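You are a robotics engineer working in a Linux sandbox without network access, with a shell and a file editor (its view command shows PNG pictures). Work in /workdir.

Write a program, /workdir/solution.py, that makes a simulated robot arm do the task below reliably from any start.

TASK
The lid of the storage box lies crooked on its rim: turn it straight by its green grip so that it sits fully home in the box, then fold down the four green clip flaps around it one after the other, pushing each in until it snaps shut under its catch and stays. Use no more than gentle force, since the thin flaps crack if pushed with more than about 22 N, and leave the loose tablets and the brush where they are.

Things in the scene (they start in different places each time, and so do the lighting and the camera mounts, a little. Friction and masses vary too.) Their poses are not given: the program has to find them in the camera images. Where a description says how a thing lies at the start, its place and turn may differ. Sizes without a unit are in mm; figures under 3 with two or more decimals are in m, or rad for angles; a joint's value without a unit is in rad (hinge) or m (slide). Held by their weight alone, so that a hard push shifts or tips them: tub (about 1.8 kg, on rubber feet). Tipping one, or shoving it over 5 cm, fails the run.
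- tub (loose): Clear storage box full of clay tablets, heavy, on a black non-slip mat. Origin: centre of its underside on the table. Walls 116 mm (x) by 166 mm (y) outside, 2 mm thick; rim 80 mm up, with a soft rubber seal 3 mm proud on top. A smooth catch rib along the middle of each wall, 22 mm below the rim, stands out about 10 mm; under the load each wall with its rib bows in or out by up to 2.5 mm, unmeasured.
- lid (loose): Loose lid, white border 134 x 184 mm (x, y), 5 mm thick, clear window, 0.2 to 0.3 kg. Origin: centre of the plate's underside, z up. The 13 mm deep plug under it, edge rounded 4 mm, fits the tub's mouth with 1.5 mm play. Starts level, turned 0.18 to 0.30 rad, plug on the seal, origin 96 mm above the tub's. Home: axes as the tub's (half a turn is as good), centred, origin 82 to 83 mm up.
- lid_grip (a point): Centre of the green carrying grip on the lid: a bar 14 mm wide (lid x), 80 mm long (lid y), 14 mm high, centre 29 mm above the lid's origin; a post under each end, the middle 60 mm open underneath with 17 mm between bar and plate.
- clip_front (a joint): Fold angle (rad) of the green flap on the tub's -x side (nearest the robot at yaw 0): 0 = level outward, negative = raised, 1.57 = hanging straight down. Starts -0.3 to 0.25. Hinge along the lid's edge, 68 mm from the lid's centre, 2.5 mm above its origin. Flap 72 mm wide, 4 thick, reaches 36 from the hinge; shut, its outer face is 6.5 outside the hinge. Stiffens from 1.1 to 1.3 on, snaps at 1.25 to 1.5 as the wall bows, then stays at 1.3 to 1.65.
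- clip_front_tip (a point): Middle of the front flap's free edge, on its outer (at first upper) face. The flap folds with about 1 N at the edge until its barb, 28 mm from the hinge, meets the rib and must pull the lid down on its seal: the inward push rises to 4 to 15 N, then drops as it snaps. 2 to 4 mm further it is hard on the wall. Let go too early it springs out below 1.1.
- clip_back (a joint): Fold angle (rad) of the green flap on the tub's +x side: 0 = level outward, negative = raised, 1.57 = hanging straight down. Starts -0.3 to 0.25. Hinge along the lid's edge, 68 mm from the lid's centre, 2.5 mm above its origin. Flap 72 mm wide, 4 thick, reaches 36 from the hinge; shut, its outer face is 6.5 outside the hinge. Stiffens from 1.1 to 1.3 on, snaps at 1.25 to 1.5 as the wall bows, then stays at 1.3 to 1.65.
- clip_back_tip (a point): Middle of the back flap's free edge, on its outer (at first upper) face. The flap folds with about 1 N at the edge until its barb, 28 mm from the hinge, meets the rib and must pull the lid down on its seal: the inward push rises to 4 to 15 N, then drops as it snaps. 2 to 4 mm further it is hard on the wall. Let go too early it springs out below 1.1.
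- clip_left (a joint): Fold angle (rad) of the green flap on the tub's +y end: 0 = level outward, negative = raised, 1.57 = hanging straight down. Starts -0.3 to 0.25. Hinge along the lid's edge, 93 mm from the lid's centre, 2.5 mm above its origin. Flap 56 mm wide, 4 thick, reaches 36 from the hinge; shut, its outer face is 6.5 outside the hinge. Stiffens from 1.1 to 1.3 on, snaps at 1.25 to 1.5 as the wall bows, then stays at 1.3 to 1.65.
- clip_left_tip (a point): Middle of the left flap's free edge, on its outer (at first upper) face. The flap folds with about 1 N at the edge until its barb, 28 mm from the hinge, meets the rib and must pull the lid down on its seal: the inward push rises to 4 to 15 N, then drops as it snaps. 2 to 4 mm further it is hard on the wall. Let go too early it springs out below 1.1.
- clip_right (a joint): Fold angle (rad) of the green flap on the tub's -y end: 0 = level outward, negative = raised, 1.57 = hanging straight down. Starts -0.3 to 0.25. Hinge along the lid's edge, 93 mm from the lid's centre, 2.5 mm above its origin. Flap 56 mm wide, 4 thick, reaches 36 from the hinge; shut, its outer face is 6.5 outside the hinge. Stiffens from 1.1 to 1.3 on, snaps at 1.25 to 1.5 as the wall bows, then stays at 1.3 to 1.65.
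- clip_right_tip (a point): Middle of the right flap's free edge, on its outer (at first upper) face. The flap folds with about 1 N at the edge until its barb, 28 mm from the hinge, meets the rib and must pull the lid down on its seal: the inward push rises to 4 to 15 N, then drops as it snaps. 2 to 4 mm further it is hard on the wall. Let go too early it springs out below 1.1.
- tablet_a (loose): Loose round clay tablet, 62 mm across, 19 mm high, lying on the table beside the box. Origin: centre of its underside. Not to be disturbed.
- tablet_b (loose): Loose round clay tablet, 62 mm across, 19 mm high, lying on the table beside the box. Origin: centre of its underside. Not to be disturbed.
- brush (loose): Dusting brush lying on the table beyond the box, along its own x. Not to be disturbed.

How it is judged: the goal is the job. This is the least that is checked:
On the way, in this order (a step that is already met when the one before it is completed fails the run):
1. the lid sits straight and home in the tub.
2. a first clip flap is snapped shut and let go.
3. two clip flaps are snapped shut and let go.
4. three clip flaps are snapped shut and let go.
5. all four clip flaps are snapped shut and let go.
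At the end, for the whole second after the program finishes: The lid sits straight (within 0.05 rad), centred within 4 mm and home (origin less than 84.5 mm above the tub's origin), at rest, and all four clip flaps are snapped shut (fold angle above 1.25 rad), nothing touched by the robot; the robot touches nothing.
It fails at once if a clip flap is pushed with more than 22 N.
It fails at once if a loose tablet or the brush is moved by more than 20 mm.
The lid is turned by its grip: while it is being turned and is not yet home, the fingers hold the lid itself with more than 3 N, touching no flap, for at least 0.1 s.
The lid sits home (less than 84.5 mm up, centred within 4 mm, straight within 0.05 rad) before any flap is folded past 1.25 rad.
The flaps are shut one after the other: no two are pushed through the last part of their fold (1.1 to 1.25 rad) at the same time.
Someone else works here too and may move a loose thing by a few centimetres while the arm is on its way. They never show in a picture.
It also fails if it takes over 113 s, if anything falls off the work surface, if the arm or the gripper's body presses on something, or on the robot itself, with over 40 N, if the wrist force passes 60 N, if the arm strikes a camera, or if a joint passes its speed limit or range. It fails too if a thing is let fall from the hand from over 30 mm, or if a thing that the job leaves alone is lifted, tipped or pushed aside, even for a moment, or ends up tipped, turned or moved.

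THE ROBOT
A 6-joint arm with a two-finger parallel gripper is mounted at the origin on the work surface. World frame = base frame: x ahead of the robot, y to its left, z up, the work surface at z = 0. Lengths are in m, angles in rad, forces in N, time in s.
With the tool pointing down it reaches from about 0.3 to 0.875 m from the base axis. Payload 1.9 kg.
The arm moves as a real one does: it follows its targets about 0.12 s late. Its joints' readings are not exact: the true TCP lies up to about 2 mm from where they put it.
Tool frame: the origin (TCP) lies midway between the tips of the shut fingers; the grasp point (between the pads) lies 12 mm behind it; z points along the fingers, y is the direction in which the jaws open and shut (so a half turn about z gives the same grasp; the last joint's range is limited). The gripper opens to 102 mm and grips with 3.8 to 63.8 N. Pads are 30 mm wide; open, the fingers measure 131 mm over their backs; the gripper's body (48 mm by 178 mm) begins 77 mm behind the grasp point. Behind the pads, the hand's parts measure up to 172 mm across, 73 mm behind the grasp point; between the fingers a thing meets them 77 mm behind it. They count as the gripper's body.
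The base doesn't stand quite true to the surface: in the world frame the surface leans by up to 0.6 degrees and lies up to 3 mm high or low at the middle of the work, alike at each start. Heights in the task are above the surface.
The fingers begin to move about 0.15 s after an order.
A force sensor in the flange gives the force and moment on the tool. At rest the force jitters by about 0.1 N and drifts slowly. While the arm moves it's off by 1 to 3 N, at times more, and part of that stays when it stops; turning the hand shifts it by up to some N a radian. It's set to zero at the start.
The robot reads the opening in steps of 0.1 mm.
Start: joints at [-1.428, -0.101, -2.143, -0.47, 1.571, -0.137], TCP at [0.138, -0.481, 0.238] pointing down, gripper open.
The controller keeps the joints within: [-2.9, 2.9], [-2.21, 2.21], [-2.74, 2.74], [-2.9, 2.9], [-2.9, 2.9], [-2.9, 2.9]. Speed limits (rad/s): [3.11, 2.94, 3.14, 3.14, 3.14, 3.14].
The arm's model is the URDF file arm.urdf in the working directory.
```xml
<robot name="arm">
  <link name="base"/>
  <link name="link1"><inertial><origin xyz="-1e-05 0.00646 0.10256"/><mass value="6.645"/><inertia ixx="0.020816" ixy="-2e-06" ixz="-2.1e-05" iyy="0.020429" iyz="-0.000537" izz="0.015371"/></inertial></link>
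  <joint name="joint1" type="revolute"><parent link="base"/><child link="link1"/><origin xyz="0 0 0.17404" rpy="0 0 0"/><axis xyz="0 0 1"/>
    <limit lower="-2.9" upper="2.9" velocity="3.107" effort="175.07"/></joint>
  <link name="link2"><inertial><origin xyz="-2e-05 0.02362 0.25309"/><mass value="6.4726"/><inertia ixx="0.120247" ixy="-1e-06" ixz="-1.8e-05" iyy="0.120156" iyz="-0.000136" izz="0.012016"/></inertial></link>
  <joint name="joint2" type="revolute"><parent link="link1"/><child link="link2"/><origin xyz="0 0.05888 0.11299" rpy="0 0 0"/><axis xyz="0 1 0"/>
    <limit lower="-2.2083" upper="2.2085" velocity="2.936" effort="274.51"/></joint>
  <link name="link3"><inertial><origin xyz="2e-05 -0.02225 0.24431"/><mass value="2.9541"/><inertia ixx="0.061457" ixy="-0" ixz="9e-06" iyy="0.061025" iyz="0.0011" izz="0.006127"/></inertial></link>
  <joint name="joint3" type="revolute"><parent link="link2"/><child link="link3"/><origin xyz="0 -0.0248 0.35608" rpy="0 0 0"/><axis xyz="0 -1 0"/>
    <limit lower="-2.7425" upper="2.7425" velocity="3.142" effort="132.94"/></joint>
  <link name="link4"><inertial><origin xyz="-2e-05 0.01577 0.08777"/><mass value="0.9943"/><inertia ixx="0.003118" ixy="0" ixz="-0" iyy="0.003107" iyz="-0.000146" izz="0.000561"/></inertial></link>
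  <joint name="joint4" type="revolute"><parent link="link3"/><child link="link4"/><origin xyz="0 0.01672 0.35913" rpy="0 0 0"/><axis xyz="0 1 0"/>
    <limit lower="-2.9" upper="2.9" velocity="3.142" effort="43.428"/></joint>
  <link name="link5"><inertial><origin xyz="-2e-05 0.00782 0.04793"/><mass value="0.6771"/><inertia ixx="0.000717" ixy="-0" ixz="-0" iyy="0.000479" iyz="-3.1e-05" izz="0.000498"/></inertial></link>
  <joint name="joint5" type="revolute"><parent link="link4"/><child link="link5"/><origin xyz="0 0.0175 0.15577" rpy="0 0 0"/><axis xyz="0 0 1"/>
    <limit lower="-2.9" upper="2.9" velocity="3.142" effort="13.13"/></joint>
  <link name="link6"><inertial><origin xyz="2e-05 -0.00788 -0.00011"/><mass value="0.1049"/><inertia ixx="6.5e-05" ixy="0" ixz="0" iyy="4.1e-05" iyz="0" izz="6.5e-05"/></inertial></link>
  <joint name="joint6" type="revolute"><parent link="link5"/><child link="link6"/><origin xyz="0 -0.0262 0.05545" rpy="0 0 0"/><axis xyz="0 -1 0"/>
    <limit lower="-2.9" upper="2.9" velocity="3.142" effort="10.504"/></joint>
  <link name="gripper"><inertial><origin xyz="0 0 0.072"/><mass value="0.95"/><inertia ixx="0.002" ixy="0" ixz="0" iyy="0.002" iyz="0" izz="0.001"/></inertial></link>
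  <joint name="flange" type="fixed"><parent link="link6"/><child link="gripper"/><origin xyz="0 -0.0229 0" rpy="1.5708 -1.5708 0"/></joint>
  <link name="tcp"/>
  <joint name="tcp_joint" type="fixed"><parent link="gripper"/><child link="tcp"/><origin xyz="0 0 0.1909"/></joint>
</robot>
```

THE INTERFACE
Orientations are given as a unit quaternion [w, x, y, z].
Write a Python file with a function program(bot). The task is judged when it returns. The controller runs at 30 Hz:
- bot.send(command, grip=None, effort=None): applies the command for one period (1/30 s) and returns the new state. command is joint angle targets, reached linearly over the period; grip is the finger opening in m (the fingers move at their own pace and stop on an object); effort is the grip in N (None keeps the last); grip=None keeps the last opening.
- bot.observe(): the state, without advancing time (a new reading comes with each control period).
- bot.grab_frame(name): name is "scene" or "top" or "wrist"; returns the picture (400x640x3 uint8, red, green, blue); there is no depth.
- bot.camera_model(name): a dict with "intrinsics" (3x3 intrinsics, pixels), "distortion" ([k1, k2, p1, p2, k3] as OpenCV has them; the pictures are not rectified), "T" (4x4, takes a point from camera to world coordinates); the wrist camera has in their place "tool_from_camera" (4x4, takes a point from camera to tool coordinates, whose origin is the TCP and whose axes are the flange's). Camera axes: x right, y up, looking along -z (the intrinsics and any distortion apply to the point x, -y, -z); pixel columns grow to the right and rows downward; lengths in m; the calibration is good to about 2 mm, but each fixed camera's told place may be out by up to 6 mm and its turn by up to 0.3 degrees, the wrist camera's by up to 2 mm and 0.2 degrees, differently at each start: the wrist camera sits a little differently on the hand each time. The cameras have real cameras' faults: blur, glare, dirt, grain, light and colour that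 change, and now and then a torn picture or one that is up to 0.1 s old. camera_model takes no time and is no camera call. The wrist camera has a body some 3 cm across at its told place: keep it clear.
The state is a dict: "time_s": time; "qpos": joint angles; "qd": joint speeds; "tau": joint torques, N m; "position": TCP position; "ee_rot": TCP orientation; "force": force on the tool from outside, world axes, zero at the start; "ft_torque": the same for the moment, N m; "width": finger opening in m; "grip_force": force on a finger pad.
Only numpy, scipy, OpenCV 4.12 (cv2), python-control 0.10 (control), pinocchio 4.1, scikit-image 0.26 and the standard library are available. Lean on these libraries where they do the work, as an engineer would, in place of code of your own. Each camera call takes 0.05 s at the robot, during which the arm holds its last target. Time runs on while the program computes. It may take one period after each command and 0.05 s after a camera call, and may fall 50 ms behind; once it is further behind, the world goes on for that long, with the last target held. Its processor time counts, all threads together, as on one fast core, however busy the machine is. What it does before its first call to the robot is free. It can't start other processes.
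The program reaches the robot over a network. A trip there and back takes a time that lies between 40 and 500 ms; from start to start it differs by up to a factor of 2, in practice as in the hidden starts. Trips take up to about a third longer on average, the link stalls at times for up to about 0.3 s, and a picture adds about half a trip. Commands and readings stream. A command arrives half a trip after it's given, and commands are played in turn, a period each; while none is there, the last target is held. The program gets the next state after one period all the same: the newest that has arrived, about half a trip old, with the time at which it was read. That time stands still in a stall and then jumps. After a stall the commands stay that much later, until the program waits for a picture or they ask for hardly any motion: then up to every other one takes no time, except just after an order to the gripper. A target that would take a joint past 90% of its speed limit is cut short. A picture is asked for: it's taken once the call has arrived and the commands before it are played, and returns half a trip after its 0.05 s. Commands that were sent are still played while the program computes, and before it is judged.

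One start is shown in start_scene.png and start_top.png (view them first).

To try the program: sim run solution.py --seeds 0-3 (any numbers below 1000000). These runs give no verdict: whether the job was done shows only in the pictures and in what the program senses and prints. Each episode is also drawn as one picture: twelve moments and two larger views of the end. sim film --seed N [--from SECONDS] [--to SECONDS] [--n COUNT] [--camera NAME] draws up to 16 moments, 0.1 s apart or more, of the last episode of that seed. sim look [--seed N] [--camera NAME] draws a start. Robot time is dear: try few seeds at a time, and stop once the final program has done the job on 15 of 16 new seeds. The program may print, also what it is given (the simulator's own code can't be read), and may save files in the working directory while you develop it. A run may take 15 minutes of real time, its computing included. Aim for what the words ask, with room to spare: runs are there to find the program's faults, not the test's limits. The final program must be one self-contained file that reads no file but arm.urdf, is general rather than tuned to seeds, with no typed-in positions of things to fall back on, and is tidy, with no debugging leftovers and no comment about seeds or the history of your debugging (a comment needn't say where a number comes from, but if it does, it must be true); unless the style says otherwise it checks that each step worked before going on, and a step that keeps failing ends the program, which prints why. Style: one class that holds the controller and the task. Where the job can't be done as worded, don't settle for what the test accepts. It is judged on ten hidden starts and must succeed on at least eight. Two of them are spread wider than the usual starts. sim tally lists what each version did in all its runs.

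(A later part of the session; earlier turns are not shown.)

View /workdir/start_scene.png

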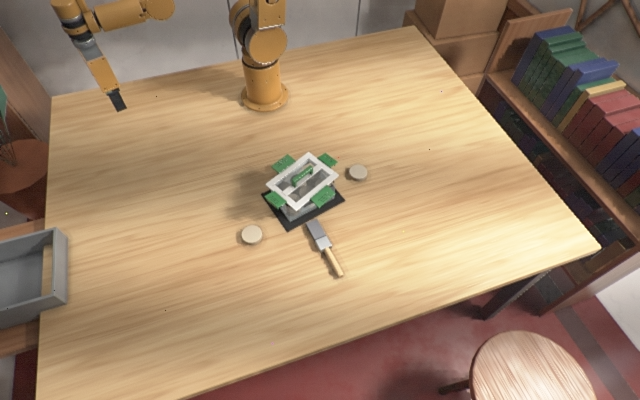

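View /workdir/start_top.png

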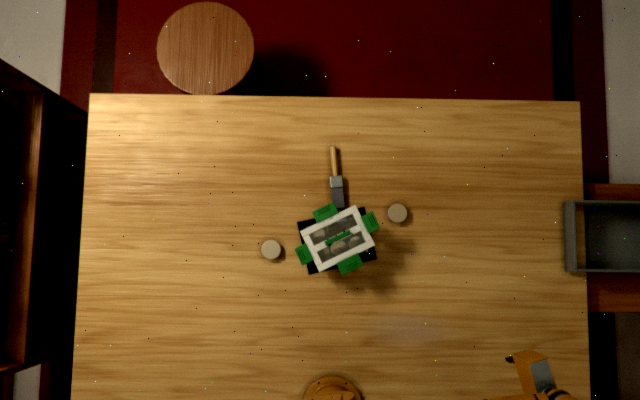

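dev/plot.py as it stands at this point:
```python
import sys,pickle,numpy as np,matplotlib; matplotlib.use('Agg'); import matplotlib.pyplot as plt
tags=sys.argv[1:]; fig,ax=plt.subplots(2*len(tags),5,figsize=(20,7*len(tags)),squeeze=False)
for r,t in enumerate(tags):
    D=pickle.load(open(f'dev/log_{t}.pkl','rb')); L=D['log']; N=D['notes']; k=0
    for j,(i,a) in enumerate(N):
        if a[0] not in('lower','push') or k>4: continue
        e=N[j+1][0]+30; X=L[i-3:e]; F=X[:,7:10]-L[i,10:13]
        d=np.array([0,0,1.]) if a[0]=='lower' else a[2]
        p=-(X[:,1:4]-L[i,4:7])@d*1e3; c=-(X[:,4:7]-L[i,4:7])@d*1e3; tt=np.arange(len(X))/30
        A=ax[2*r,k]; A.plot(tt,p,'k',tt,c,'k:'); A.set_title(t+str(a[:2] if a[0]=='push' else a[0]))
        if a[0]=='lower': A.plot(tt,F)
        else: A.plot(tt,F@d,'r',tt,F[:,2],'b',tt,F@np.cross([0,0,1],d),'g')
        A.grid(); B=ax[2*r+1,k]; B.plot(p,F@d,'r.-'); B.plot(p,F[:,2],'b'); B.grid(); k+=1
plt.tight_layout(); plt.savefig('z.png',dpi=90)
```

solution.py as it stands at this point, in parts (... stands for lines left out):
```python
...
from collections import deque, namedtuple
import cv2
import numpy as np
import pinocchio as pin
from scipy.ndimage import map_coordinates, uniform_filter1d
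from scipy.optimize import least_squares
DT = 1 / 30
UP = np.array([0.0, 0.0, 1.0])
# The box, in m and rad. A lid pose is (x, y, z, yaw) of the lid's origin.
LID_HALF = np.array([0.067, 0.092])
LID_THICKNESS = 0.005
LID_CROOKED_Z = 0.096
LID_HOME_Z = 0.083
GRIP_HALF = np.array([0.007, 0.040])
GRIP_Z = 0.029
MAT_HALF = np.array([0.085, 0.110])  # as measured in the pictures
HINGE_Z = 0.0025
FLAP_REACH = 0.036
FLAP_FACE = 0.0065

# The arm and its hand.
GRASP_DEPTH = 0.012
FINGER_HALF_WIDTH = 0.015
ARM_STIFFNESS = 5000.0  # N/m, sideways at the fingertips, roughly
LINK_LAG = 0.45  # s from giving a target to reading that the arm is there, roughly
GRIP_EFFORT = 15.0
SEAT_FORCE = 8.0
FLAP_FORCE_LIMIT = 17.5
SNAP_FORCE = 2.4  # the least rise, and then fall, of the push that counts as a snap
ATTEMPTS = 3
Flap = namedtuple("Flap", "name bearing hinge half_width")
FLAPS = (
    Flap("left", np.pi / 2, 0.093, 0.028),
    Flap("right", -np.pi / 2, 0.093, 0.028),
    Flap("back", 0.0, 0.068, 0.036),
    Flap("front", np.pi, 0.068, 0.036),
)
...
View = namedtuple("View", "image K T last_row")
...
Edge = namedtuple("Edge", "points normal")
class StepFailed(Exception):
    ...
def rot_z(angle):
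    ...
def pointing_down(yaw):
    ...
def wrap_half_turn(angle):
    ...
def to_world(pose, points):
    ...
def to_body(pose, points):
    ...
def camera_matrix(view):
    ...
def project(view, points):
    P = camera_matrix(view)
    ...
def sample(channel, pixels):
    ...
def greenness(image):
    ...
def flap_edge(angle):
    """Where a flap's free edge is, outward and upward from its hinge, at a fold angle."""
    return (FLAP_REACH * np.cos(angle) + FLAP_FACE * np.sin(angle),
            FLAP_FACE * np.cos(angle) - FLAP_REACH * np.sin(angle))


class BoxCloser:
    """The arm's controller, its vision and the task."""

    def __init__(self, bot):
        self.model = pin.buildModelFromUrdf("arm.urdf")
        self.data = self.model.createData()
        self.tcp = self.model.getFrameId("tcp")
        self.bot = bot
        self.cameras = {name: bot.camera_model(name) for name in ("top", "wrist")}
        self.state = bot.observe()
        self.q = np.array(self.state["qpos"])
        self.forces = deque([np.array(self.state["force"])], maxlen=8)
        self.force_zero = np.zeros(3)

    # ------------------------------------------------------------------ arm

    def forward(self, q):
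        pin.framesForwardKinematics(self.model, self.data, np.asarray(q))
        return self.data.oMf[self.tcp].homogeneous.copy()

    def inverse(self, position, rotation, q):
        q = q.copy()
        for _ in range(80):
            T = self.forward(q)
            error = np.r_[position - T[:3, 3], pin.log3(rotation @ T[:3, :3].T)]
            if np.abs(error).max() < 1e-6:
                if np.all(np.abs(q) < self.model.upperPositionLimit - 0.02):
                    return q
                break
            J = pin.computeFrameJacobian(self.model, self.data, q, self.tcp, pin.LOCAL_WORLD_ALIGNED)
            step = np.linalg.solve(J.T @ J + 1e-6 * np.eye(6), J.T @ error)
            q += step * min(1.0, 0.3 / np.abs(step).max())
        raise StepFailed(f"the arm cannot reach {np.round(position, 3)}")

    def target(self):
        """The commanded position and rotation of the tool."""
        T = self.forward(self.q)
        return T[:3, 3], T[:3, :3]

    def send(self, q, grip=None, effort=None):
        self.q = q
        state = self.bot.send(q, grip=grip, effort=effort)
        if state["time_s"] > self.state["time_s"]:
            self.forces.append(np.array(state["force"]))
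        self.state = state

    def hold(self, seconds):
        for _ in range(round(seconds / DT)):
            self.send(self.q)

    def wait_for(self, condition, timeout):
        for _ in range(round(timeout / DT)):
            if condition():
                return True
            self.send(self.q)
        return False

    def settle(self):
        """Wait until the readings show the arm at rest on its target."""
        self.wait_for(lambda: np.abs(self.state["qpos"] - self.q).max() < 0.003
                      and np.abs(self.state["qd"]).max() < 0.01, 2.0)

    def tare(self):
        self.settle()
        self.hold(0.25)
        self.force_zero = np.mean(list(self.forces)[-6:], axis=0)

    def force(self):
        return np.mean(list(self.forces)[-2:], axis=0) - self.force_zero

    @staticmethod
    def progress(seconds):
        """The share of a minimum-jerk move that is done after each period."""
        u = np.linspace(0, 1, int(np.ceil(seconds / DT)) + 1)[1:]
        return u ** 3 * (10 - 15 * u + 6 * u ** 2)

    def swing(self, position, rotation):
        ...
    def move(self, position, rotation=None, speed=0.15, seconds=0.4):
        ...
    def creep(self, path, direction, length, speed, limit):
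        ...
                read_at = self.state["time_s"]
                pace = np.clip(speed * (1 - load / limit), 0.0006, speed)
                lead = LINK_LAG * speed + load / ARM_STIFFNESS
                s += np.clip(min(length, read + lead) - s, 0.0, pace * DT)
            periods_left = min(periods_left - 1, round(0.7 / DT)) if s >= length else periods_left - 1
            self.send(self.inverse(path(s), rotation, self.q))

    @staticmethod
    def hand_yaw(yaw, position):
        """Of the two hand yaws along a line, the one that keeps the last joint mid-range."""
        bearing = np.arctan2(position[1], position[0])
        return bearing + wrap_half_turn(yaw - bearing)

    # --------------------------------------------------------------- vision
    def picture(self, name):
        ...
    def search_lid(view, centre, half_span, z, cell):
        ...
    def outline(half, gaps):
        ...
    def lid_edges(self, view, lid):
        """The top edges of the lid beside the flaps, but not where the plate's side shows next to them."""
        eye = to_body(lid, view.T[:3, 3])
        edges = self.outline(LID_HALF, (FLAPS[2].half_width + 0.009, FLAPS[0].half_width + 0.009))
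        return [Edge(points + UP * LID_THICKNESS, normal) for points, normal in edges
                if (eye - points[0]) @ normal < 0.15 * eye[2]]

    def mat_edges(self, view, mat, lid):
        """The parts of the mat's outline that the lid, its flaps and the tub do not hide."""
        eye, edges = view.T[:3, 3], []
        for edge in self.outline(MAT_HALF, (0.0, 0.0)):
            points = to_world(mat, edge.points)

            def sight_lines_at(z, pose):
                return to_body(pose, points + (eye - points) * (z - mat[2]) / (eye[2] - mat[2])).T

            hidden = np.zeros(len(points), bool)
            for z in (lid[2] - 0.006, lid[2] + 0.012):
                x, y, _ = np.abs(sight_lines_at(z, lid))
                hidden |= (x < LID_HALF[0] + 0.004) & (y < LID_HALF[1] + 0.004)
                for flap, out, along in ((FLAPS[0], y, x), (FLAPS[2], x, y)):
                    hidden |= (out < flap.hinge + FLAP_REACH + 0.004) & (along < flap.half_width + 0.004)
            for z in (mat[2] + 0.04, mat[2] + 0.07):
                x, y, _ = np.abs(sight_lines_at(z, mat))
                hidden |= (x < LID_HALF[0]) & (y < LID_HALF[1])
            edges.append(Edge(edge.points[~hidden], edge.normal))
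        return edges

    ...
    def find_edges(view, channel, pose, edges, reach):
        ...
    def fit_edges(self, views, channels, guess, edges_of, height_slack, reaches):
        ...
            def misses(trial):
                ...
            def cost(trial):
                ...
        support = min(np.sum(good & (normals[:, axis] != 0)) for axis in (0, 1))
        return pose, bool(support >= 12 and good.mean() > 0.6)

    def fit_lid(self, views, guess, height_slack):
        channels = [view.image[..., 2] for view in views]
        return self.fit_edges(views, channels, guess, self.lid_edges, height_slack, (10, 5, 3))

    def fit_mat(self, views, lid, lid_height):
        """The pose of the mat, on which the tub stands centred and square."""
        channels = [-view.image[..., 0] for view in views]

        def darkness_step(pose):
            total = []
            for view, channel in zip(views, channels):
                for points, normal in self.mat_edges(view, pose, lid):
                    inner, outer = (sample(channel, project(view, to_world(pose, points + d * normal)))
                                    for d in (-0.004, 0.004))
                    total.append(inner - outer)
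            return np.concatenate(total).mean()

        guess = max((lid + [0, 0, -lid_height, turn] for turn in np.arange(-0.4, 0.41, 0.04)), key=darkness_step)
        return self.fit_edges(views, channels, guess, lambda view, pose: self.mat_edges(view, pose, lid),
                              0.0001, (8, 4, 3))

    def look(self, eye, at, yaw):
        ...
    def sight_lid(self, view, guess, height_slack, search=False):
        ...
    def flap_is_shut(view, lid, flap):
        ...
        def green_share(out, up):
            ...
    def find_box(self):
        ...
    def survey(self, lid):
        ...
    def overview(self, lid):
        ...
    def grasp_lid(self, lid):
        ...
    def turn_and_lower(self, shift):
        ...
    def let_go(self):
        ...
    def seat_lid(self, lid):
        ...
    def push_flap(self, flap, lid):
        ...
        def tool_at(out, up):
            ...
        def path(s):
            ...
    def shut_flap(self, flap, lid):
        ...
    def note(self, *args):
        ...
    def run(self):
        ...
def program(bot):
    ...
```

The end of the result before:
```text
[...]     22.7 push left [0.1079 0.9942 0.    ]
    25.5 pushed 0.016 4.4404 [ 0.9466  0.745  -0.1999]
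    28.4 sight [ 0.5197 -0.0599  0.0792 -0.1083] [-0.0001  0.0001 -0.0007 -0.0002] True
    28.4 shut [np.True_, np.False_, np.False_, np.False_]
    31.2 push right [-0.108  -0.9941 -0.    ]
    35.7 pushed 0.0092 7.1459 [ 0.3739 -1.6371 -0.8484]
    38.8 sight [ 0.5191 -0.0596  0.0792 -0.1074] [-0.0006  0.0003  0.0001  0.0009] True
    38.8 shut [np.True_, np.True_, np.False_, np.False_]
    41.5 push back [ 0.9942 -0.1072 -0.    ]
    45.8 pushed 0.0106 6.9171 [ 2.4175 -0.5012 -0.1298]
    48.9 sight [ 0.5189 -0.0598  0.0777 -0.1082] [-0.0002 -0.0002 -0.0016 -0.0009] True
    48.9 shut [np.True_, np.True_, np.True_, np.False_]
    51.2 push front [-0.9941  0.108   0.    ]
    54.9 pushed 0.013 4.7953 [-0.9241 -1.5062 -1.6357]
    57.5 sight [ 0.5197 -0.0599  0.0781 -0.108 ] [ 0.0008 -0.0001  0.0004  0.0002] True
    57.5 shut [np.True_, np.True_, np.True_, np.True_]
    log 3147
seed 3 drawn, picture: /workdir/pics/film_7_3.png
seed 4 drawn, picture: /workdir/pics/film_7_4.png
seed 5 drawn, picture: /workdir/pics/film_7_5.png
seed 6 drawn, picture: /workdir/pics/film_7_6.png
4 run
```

```bash
cd /workdir; cat > dev/t2.py <<'E'
import sys,time,pickle; sys.path.insert(0,'.')
from solution import *
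np.set_printoptions(precision=4,suppress=True,linewidth=200)
b=BoxCloser.__new__(BoxCloser)
def load(t):
    return [View(v[0].astype('float32'),*v[1:4]) for v in pickle.load(open(f'dev/log_{t}.pkl','rb'))['views']]
def draw(v,l,m):
    im=(255*(v.image[...,::-1]/255)**.6).astype('uint8'); im=cv2.resize(im,None,fx=3,fy=3,interpolation=cv2.INTER_CUBIC)
    for pose,E,ch,col in ((l,b.lid_edges(v,l),v.image[...,2],(0,0,255)),(m,b.mat_edges(v,m,l),-v.image[...,0],(255,255,0))):
        P,N,A,U=b.find_edges(v,ch,pose,E,3)
        for u in project(v,to_world(pose,P)): cv2.circle(im,tuple(np.round(u*3+1).astype(int)),1,col,-1)
        for u in U[~np.isnan(U[:,0])]: cv2.circle(im,tuple(np.round(u*3+1).astype(int)),1,(0,255,255),-1)
    return im[:680,500:1420]
if __name__=="__main__":
  rows=[]
  for t in sys.argv[1:]:
    V=load(t); p,_=b.search_lid(V[0],(.55,0),.55,.096,.005); g,_=b.search_lid(V[1],p,.22,.096,.003); l,_=b.fit_lid(V[1:3],g,.01); r=[]
    for v in V[1:3]:
        s,_=b.fit_lid([v],l,1e-4); m,ok=b.fit_mat([v],s,.096); print(t,s,m-s,ok); r.append(draw(v,s,m))
    rows.append(np.hstack(r))
  cv2.imwrite('z.png',np.vstack(rows))
E
python3 dev/t2.py 2373 1905 3147
```

View /workdir/z.png

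```text
2373 [ 0.5811 -0.0148  0.093   0.2561] [ 0.0026  0.0017 -0.096  -0.1962] True
2373 [ 0.5826 -0.0156  0.093   0.2541] [-0.0016  0.0011 -0.096  -0.1981] False
1905 [ 0.5352 -0.0159  0.0921  0.0121] [ 0.0053  0.0021 -0.096  -0.1909] True
1905 [ 0.5386 -0.0162  0.0921  0.0029] [ 0.0052  0.0002 -0.096  -0.1829] False
3147 [ 0.5205 -0.0612  0.094   0.1218] [-0.0026  0.0012 -0.096  -0.2216] True
3147 [ 0.5239 -0.0613  0.0939  0.1091] [-0.0026 -0.0005 -0.096  -0.2182] False
```

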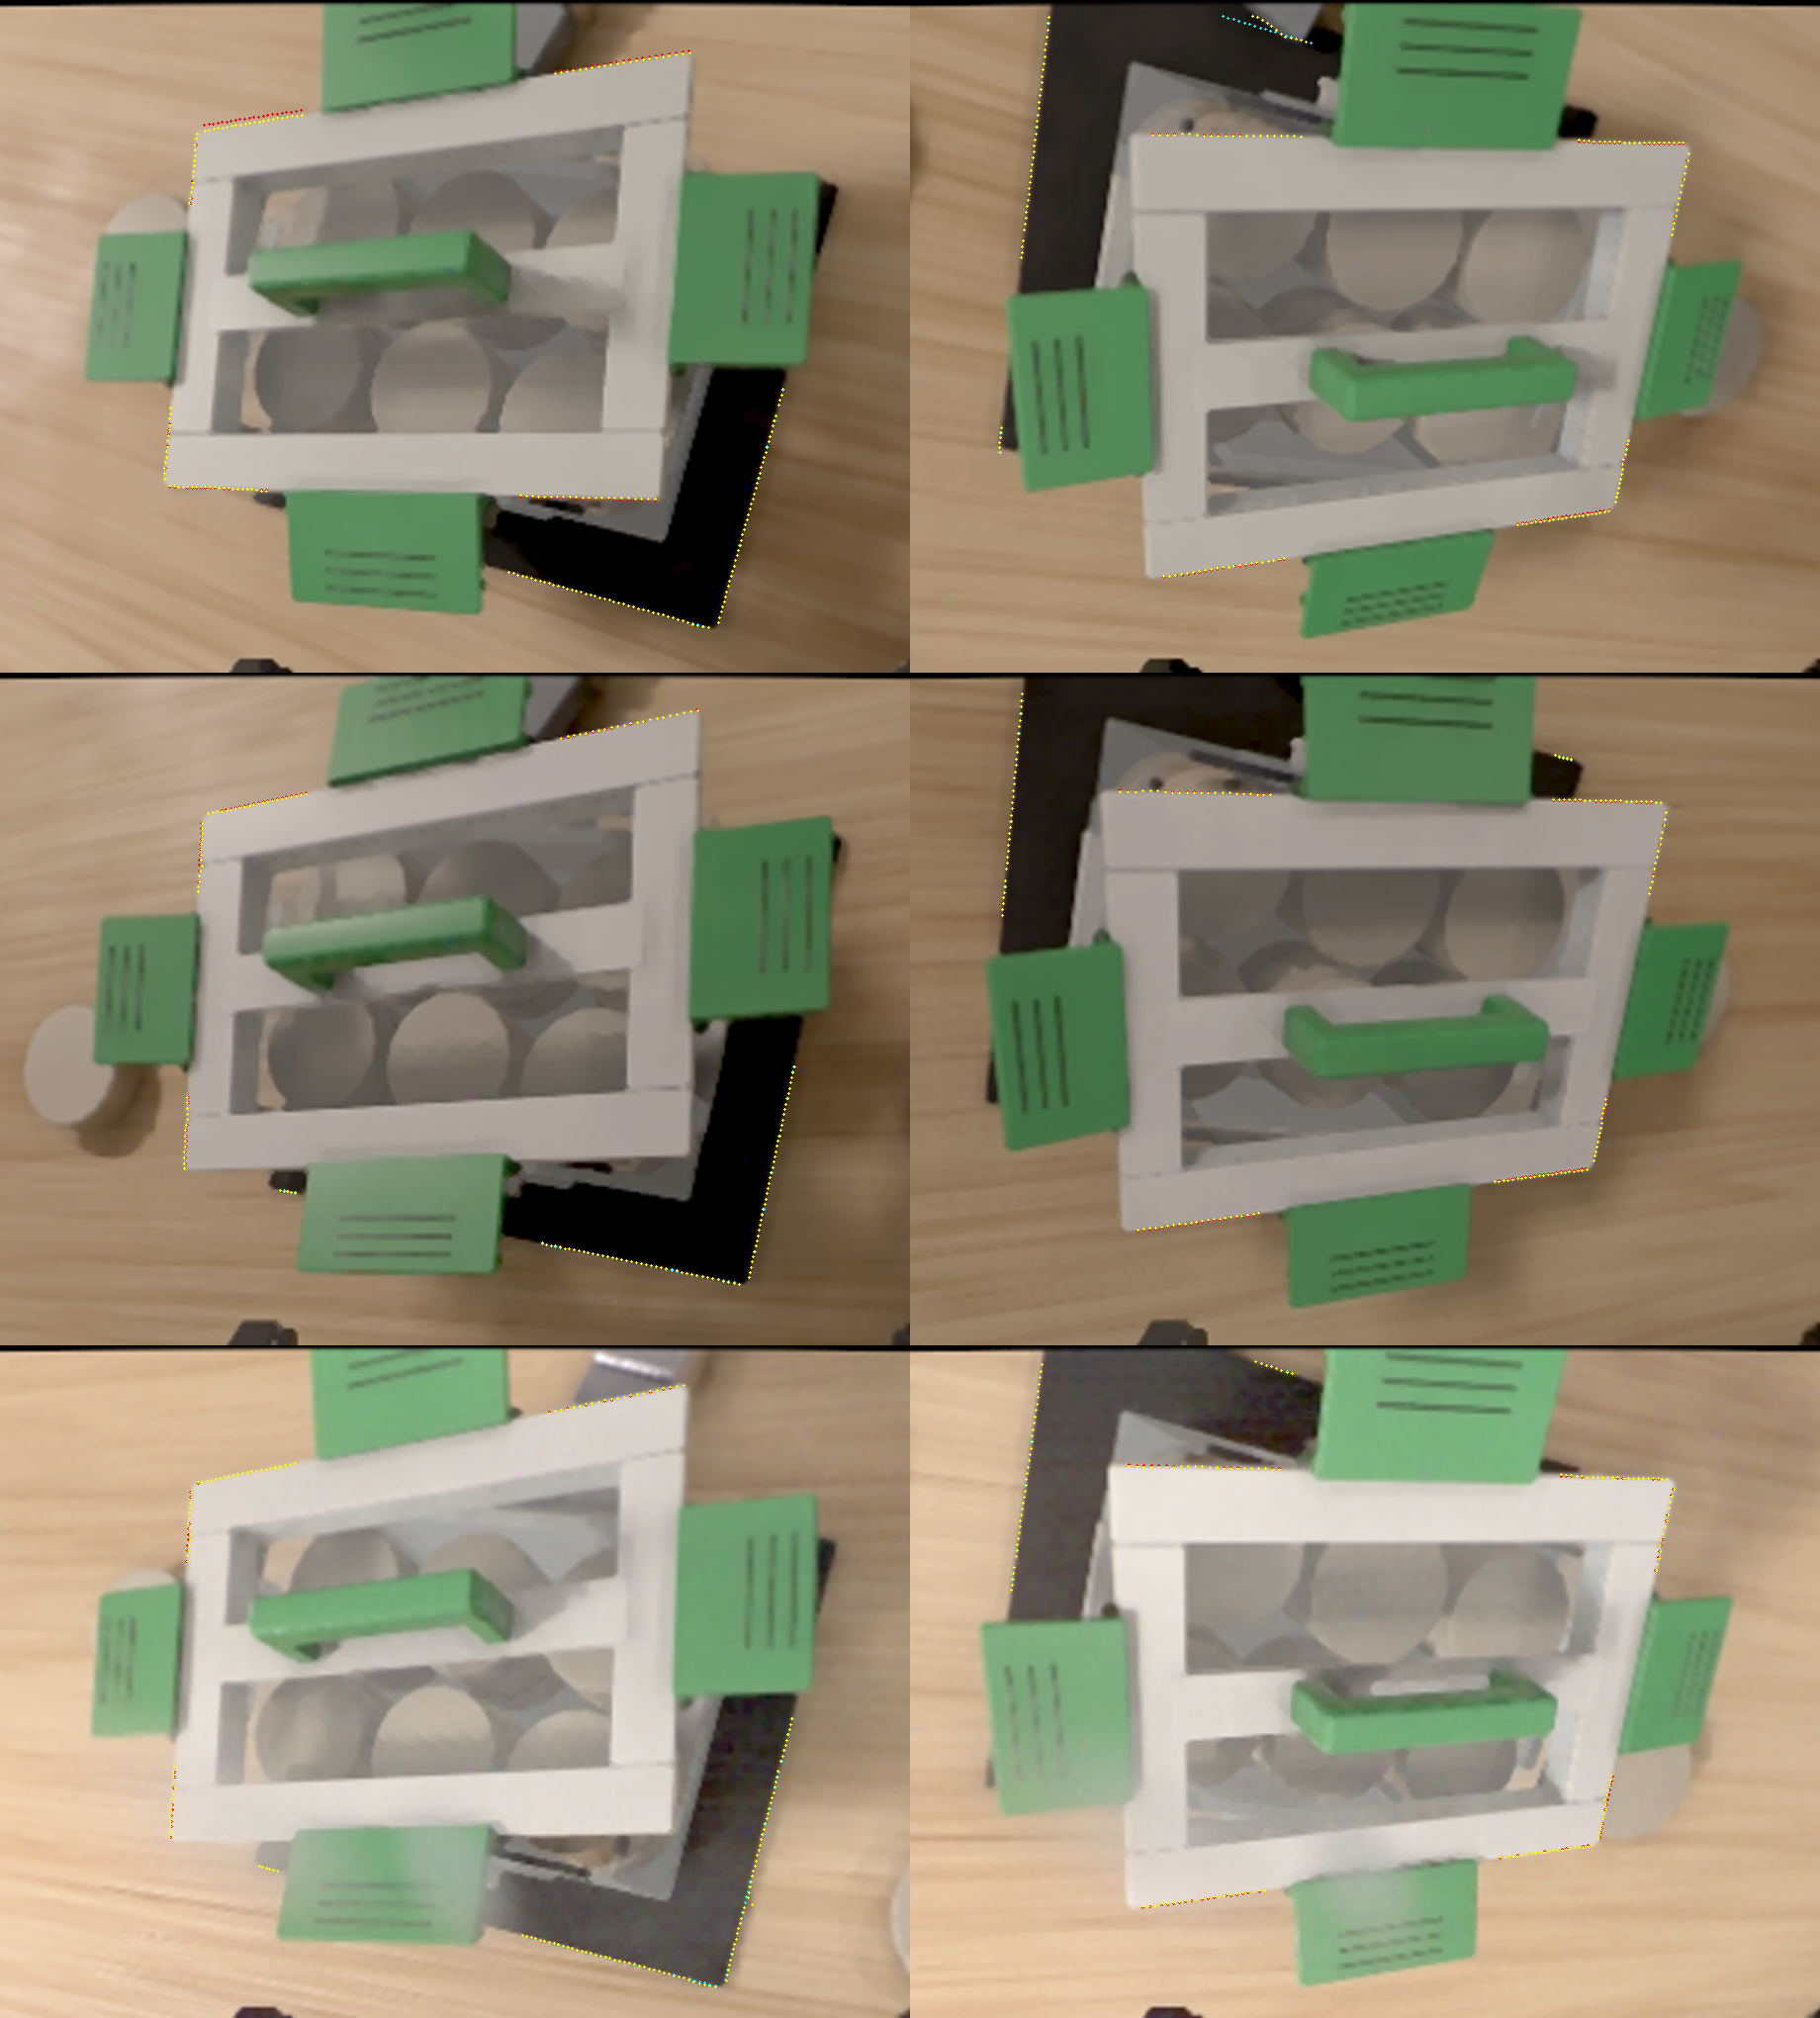

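```bash
cd /workdir; python3 - <<'E'
s=open('solution.py').read()
a=s.index('    def mat_edges'); b=s.index('    @staticmethod\n    def find_edges')
s=s[:a]+'''    def floor_edges(self, view, half, tub, lid):
        """The sides of a rectangle round the tub's foot that face the camera, less what lid and flaps hide."""
        eye, edges = view.T[:3, 3], []
        for points, normal in self.outline(half, (0.0, 0.0)):
            if (to_body(tub, eye) - points[0]) @ normal <= 0:
                continue
            feet = to_world(tub, points)
            hidden = np.zeros(len(points), bool)
            for z in (lid[2] - 0.006, lid[2] + 0.012):
                x, y, _ = np.abs(to_body(lid, feet + (eye - feet) * (z - tub[2]) / (eye[2] - tub[2]))).T
                hidden |= (x < LID_HALF[0] + 0.002) & (y < LID_HALF[1] + 0.002)
                for flap, out, along in ((FLAPS[0], y, x), (FLAPS[2], x, y)):
                    hidden |= (out < flap.hinge + FLAP_REACH + 0.003) & (along < flap.half_width + 0.003)
            edges.append(Edge(points[~hidden], normal))
        return edges

'''+s[b:]
a=s.index('    def fit_mat'); b=s.index('    def look(')
s=s[:a]+'''    def guess_turn(self, views, lid):
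        """Roughly how far the tub is turned from the lid, by the band of black mat round its foot."""
        def contrast(turn):
            tub = lid + [0, 0, -LID_CROOKED_Z, turn]
            steps = []
            for view in views:
                for half, colour, sign in ((TUB_HALF, 2, 1), (TUB_HALF + MAT_MARGIN, 0, -1)):
                    for points, normal in self.floor_edges(view, half, tub, lid):
                        inner, outer = (sample(view.image[..., colour], project(view, to_world(tub, points + d * normal)))
                                        for d in (-0.006, 0.006))
                        steps.extend(sign * (inner - outer))
            return np.sum(steps) / max(len(steps), 1)

        return max(np.arange(-0.4, 0.41, 0.04), key=contrast)

    def fit_tub(self, view, lid, turn):
        """The pose of the tub, from its pale foot against the mat."""
        return self.fit_edges([view], [view.image[..., 2]], lid + [0, 0, -LID_CROOKED_Z, turn],
                              lambda view, tub: self.floor_edges(view, TUB_HALF, tub, lid), 0.0001, (8, 4, 3))

'''+s[b:]
s=s.replace("MAT_HALF = np.array([0.085, 0.110])  # as measured in the pictures","TUB_HALF = np.array([0.058, 0.083])\nMAT_MARGIN = 0.027  # how far the mat shows beyond the tub, as measured in the pictures")
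open('solution.py','w').write(s)
s=open('dev/t2.py').read()
s=s.replace("b.mat_edges(v,m,l),-v.image[...,0]","b.floor_edges(v,TUB_HALF,m,l),v.image[...,2]")
s=s.replace("m,ok=b.fit_mat([v],s,.096); print(t,s,m-s,ok)","tn=b.guess_turn(V[1:3],l); m,ok=b.fit_tub(v,s,tn); mm,o2=b.fit_edges([v],[-v.image[...,0]],m,lambda v,p:b.floor_edges(v,TUB_HALF+.027,p,s),1e-4,(6,3)); print(t,s,round(tn,2),m-s,ok,mm-s,o2)").replace("np.vstack(rows)","np.vstack(rows[:3])")
open('dev/t2.py','w').write(s)
E
python3 dev/t2.py 2373 1905 3147 1919 4955;  python3 -c "
import cv2,numpy as np,pickle
R=[]
for t in '2373 1905 3147 1919 4955'.split():
  S=pickle.load(open(f'dev/log_{t}.pkl','rb'))['views']; a,b=S[0][0][100:320,200:460,::-1],S[-1][0][100:320,200:460,::-1]
  R.append(np.vstack([a,b,cv2.absdiff(a,b)]))
cv2.imwrite('z2.png',(255*(np.hstack(R)/255)**.7).astype('uint8'))"
```

View /workdir/z.png

View /workdir/z2.png

```text
2373 [ 0.5811 -0.0148  0.093   0.2561] -0.2 [ 0.0024  0.0029 -0.096  -0.1914] True [ 0.0025  0.0017 -0.096  -0.195 ] False
2373 [ 0.5826 -0.0156  0.093   0.2541] -0.2 [ 0.0037  0.001  -0.096  -0.2025] True [ 0.0037  0.0015 -0.096  -0.1991] False
1905 [ 0.5352 -0.0159  0.0921  0.0121] -0.16 [ 0.0063  0.0021 -0.096  -0.2023] False [ 0.0053  0.0021 -0.096  -0.1909] True
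1905 [ 0.5386 -0.0162  0.0921  0.0029] -0.16 [ 0.0054  0.0024 -0.096  -0.1763] True [ 0.005   0.0002 -0.096  -0.1828] False
3147 [ 0.5205 -0.0612  0.094   0.1218] -0.24 [-0.003   0.0019 -0.096  -0.2204] True [-0.0031  0.0014 -0.096  -0.2181] False
3147 [ 0.5239 -0.0613  0.0939  0.1091] -0.24 [-0.0027  0.0005 -0.096  -0.2165] True [-0.0028 -0.0005 -0.096  -0.2183] False
1919 [ 0.5386  0.0993  0.0924 -0.133 ] -0.2 [-0.0005  0.0041 -0.096  -0.2026] False [ 0.0001  0.0035 -0.096  -0.2046] True
1919 [ 0.5414  0.101   0.0924 -0.1408] -0.2 [ 0.0004 -0.0001 -0.096  -0.2101] True [ 0.0005  0.0004 -0.096  -0.2022] True
4955 [ 0.5783 -0.0745  0.0934 -0.1524] -0.2 [-0.0029  0.0011 -0.096  -0.1812] False [-0.0025  0.0003 -0.096  -0.1825] False
4955 [ 0.5781 -0.0741  0.0935 -0.1468] -0.2 [ 0.0012 -0.0014 -0.096  -0.1805] False [-0.0001 -0.0012 -0.096  -0.189 ] False
```

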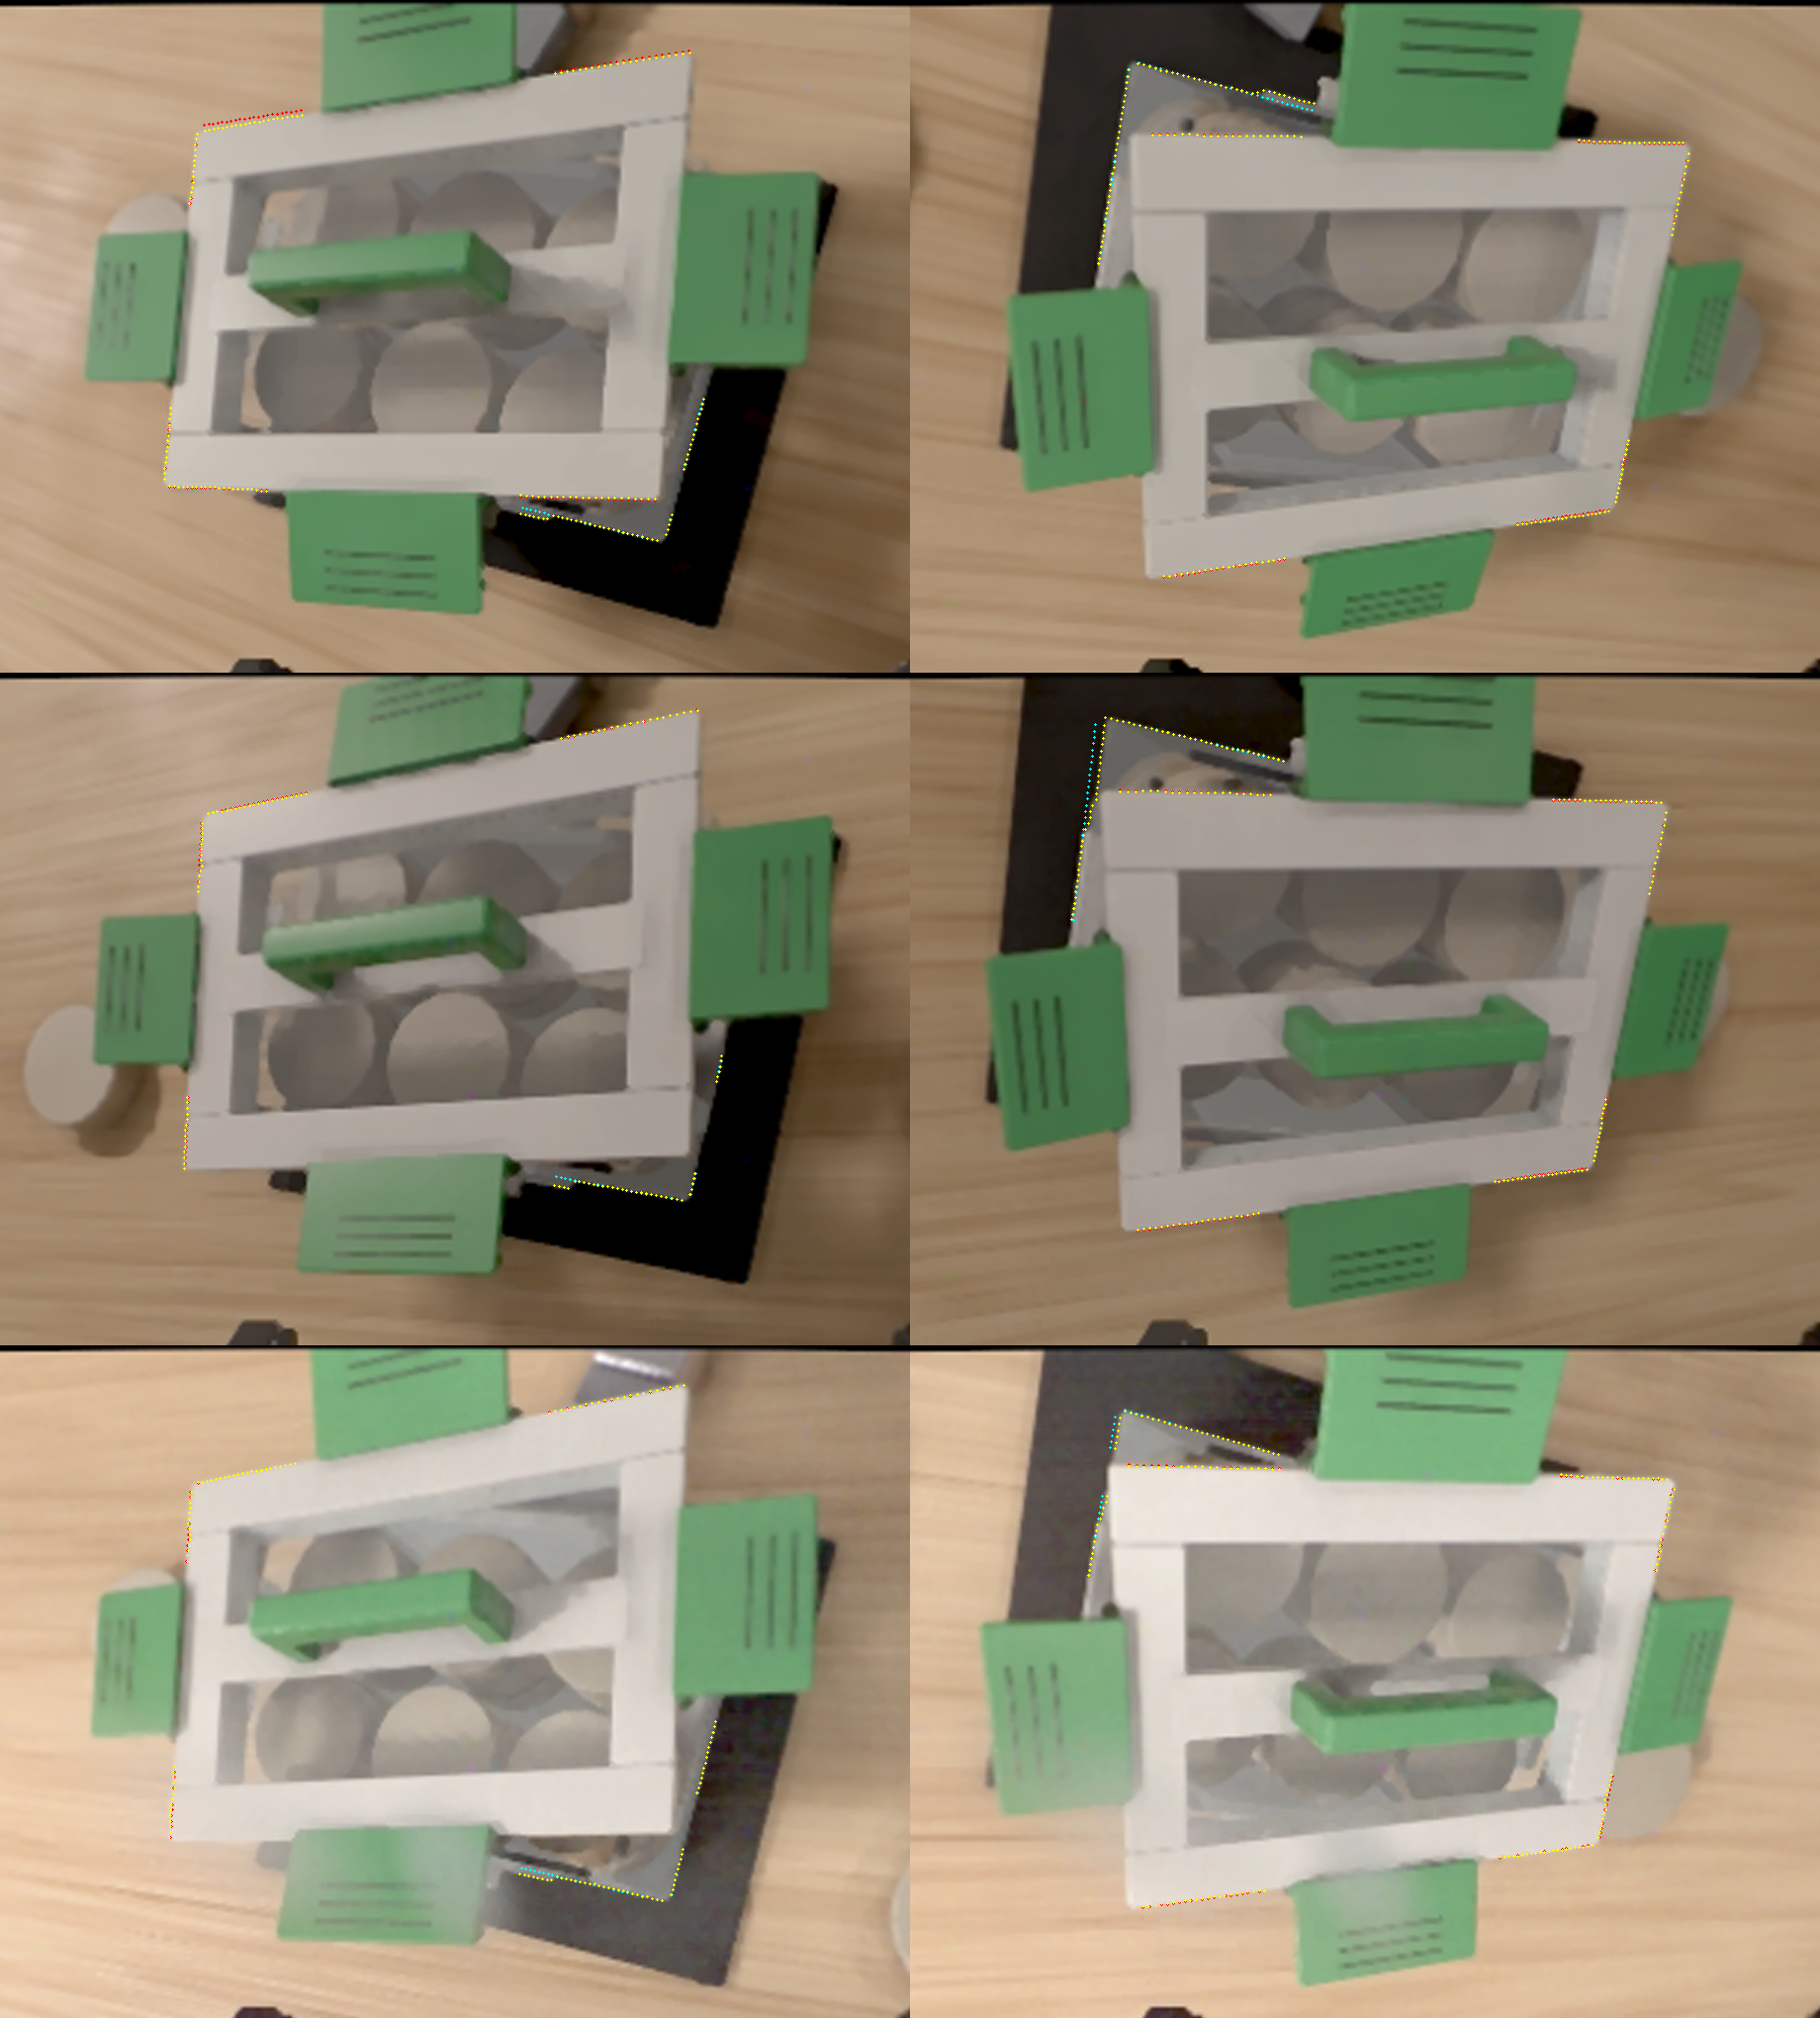

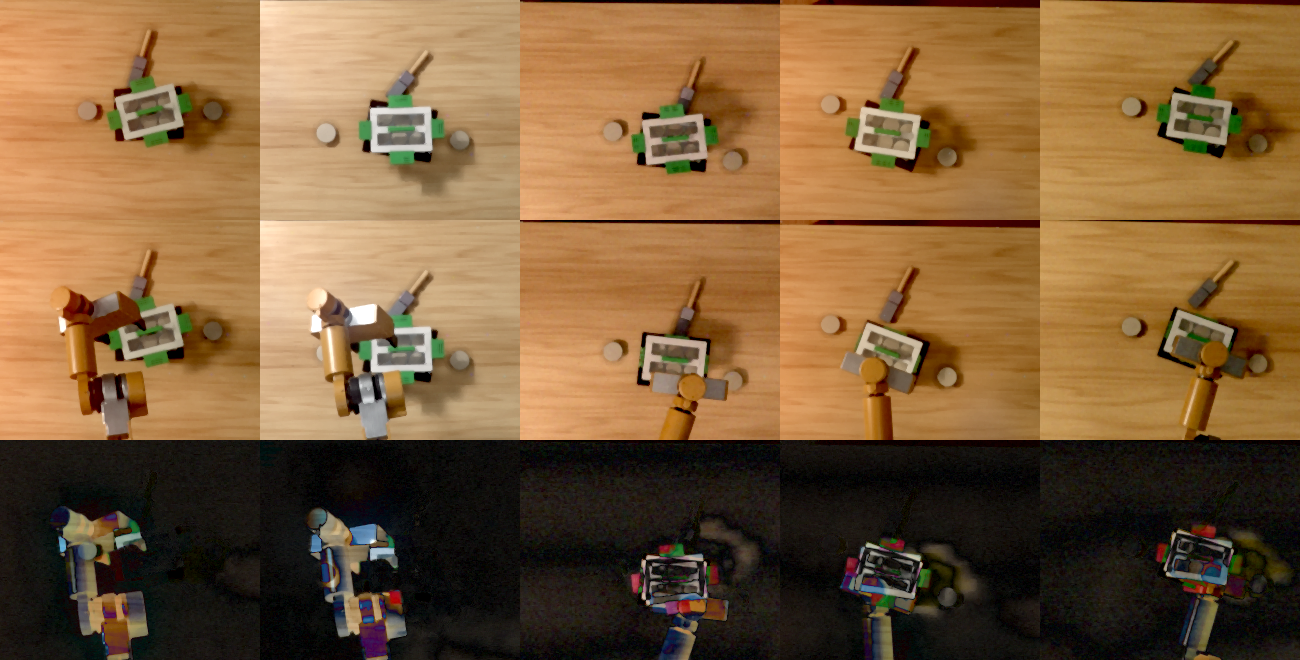

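```bash
cd /workdir; python3 dev/plot.py 1919 3147; for s in $(seq 20 49); do sim look --seed $s --camera top; done | awk '{print $2}' > dev/looks.txt; cat > dev/t3.py <<'E'
import sys; sys.path.insert(0,'.'); sys.path.insert(0,'dev')
from t2 import *
v=load('1919')[0]; R=[]
for f in open('dev/looks.txt').read().split():
    im=cv2.medianBlur(cv2.imread(f)[...,::-1].copy(),3).astype('float32'); p,s=b.search_lid(v._replace(image=im),(.55,0),.55,.096,.005); R.append(np.r_[p,s])
R=np.array(R); print(R.min(0),R.max(0),R.std(0),np.sort(R[:,4]))
E
python3 dev/t3.py
```

View /workdir/z.png

```text
[ 0.51   -0.17    0.096  -0.1308  0.7163] [0.62   0.205  0.096  0.6492 0.8881] [0.0281 0.0959 0.     0.2173 0.0361] [0.7163 0.7666 0.7676 0.7911 0.7944 0.8029 0.8075 0.8077 0.8153 0.822  0.8224 0.8286 0.829  0.8315 0.8349 0.8364 0.8382 0.8387 0.8448 0.8463 0.8519 0.8551 0.8571 0.8579 0.8587 0.8655 0.8659 0.87
 0.8708 0.8881]
```

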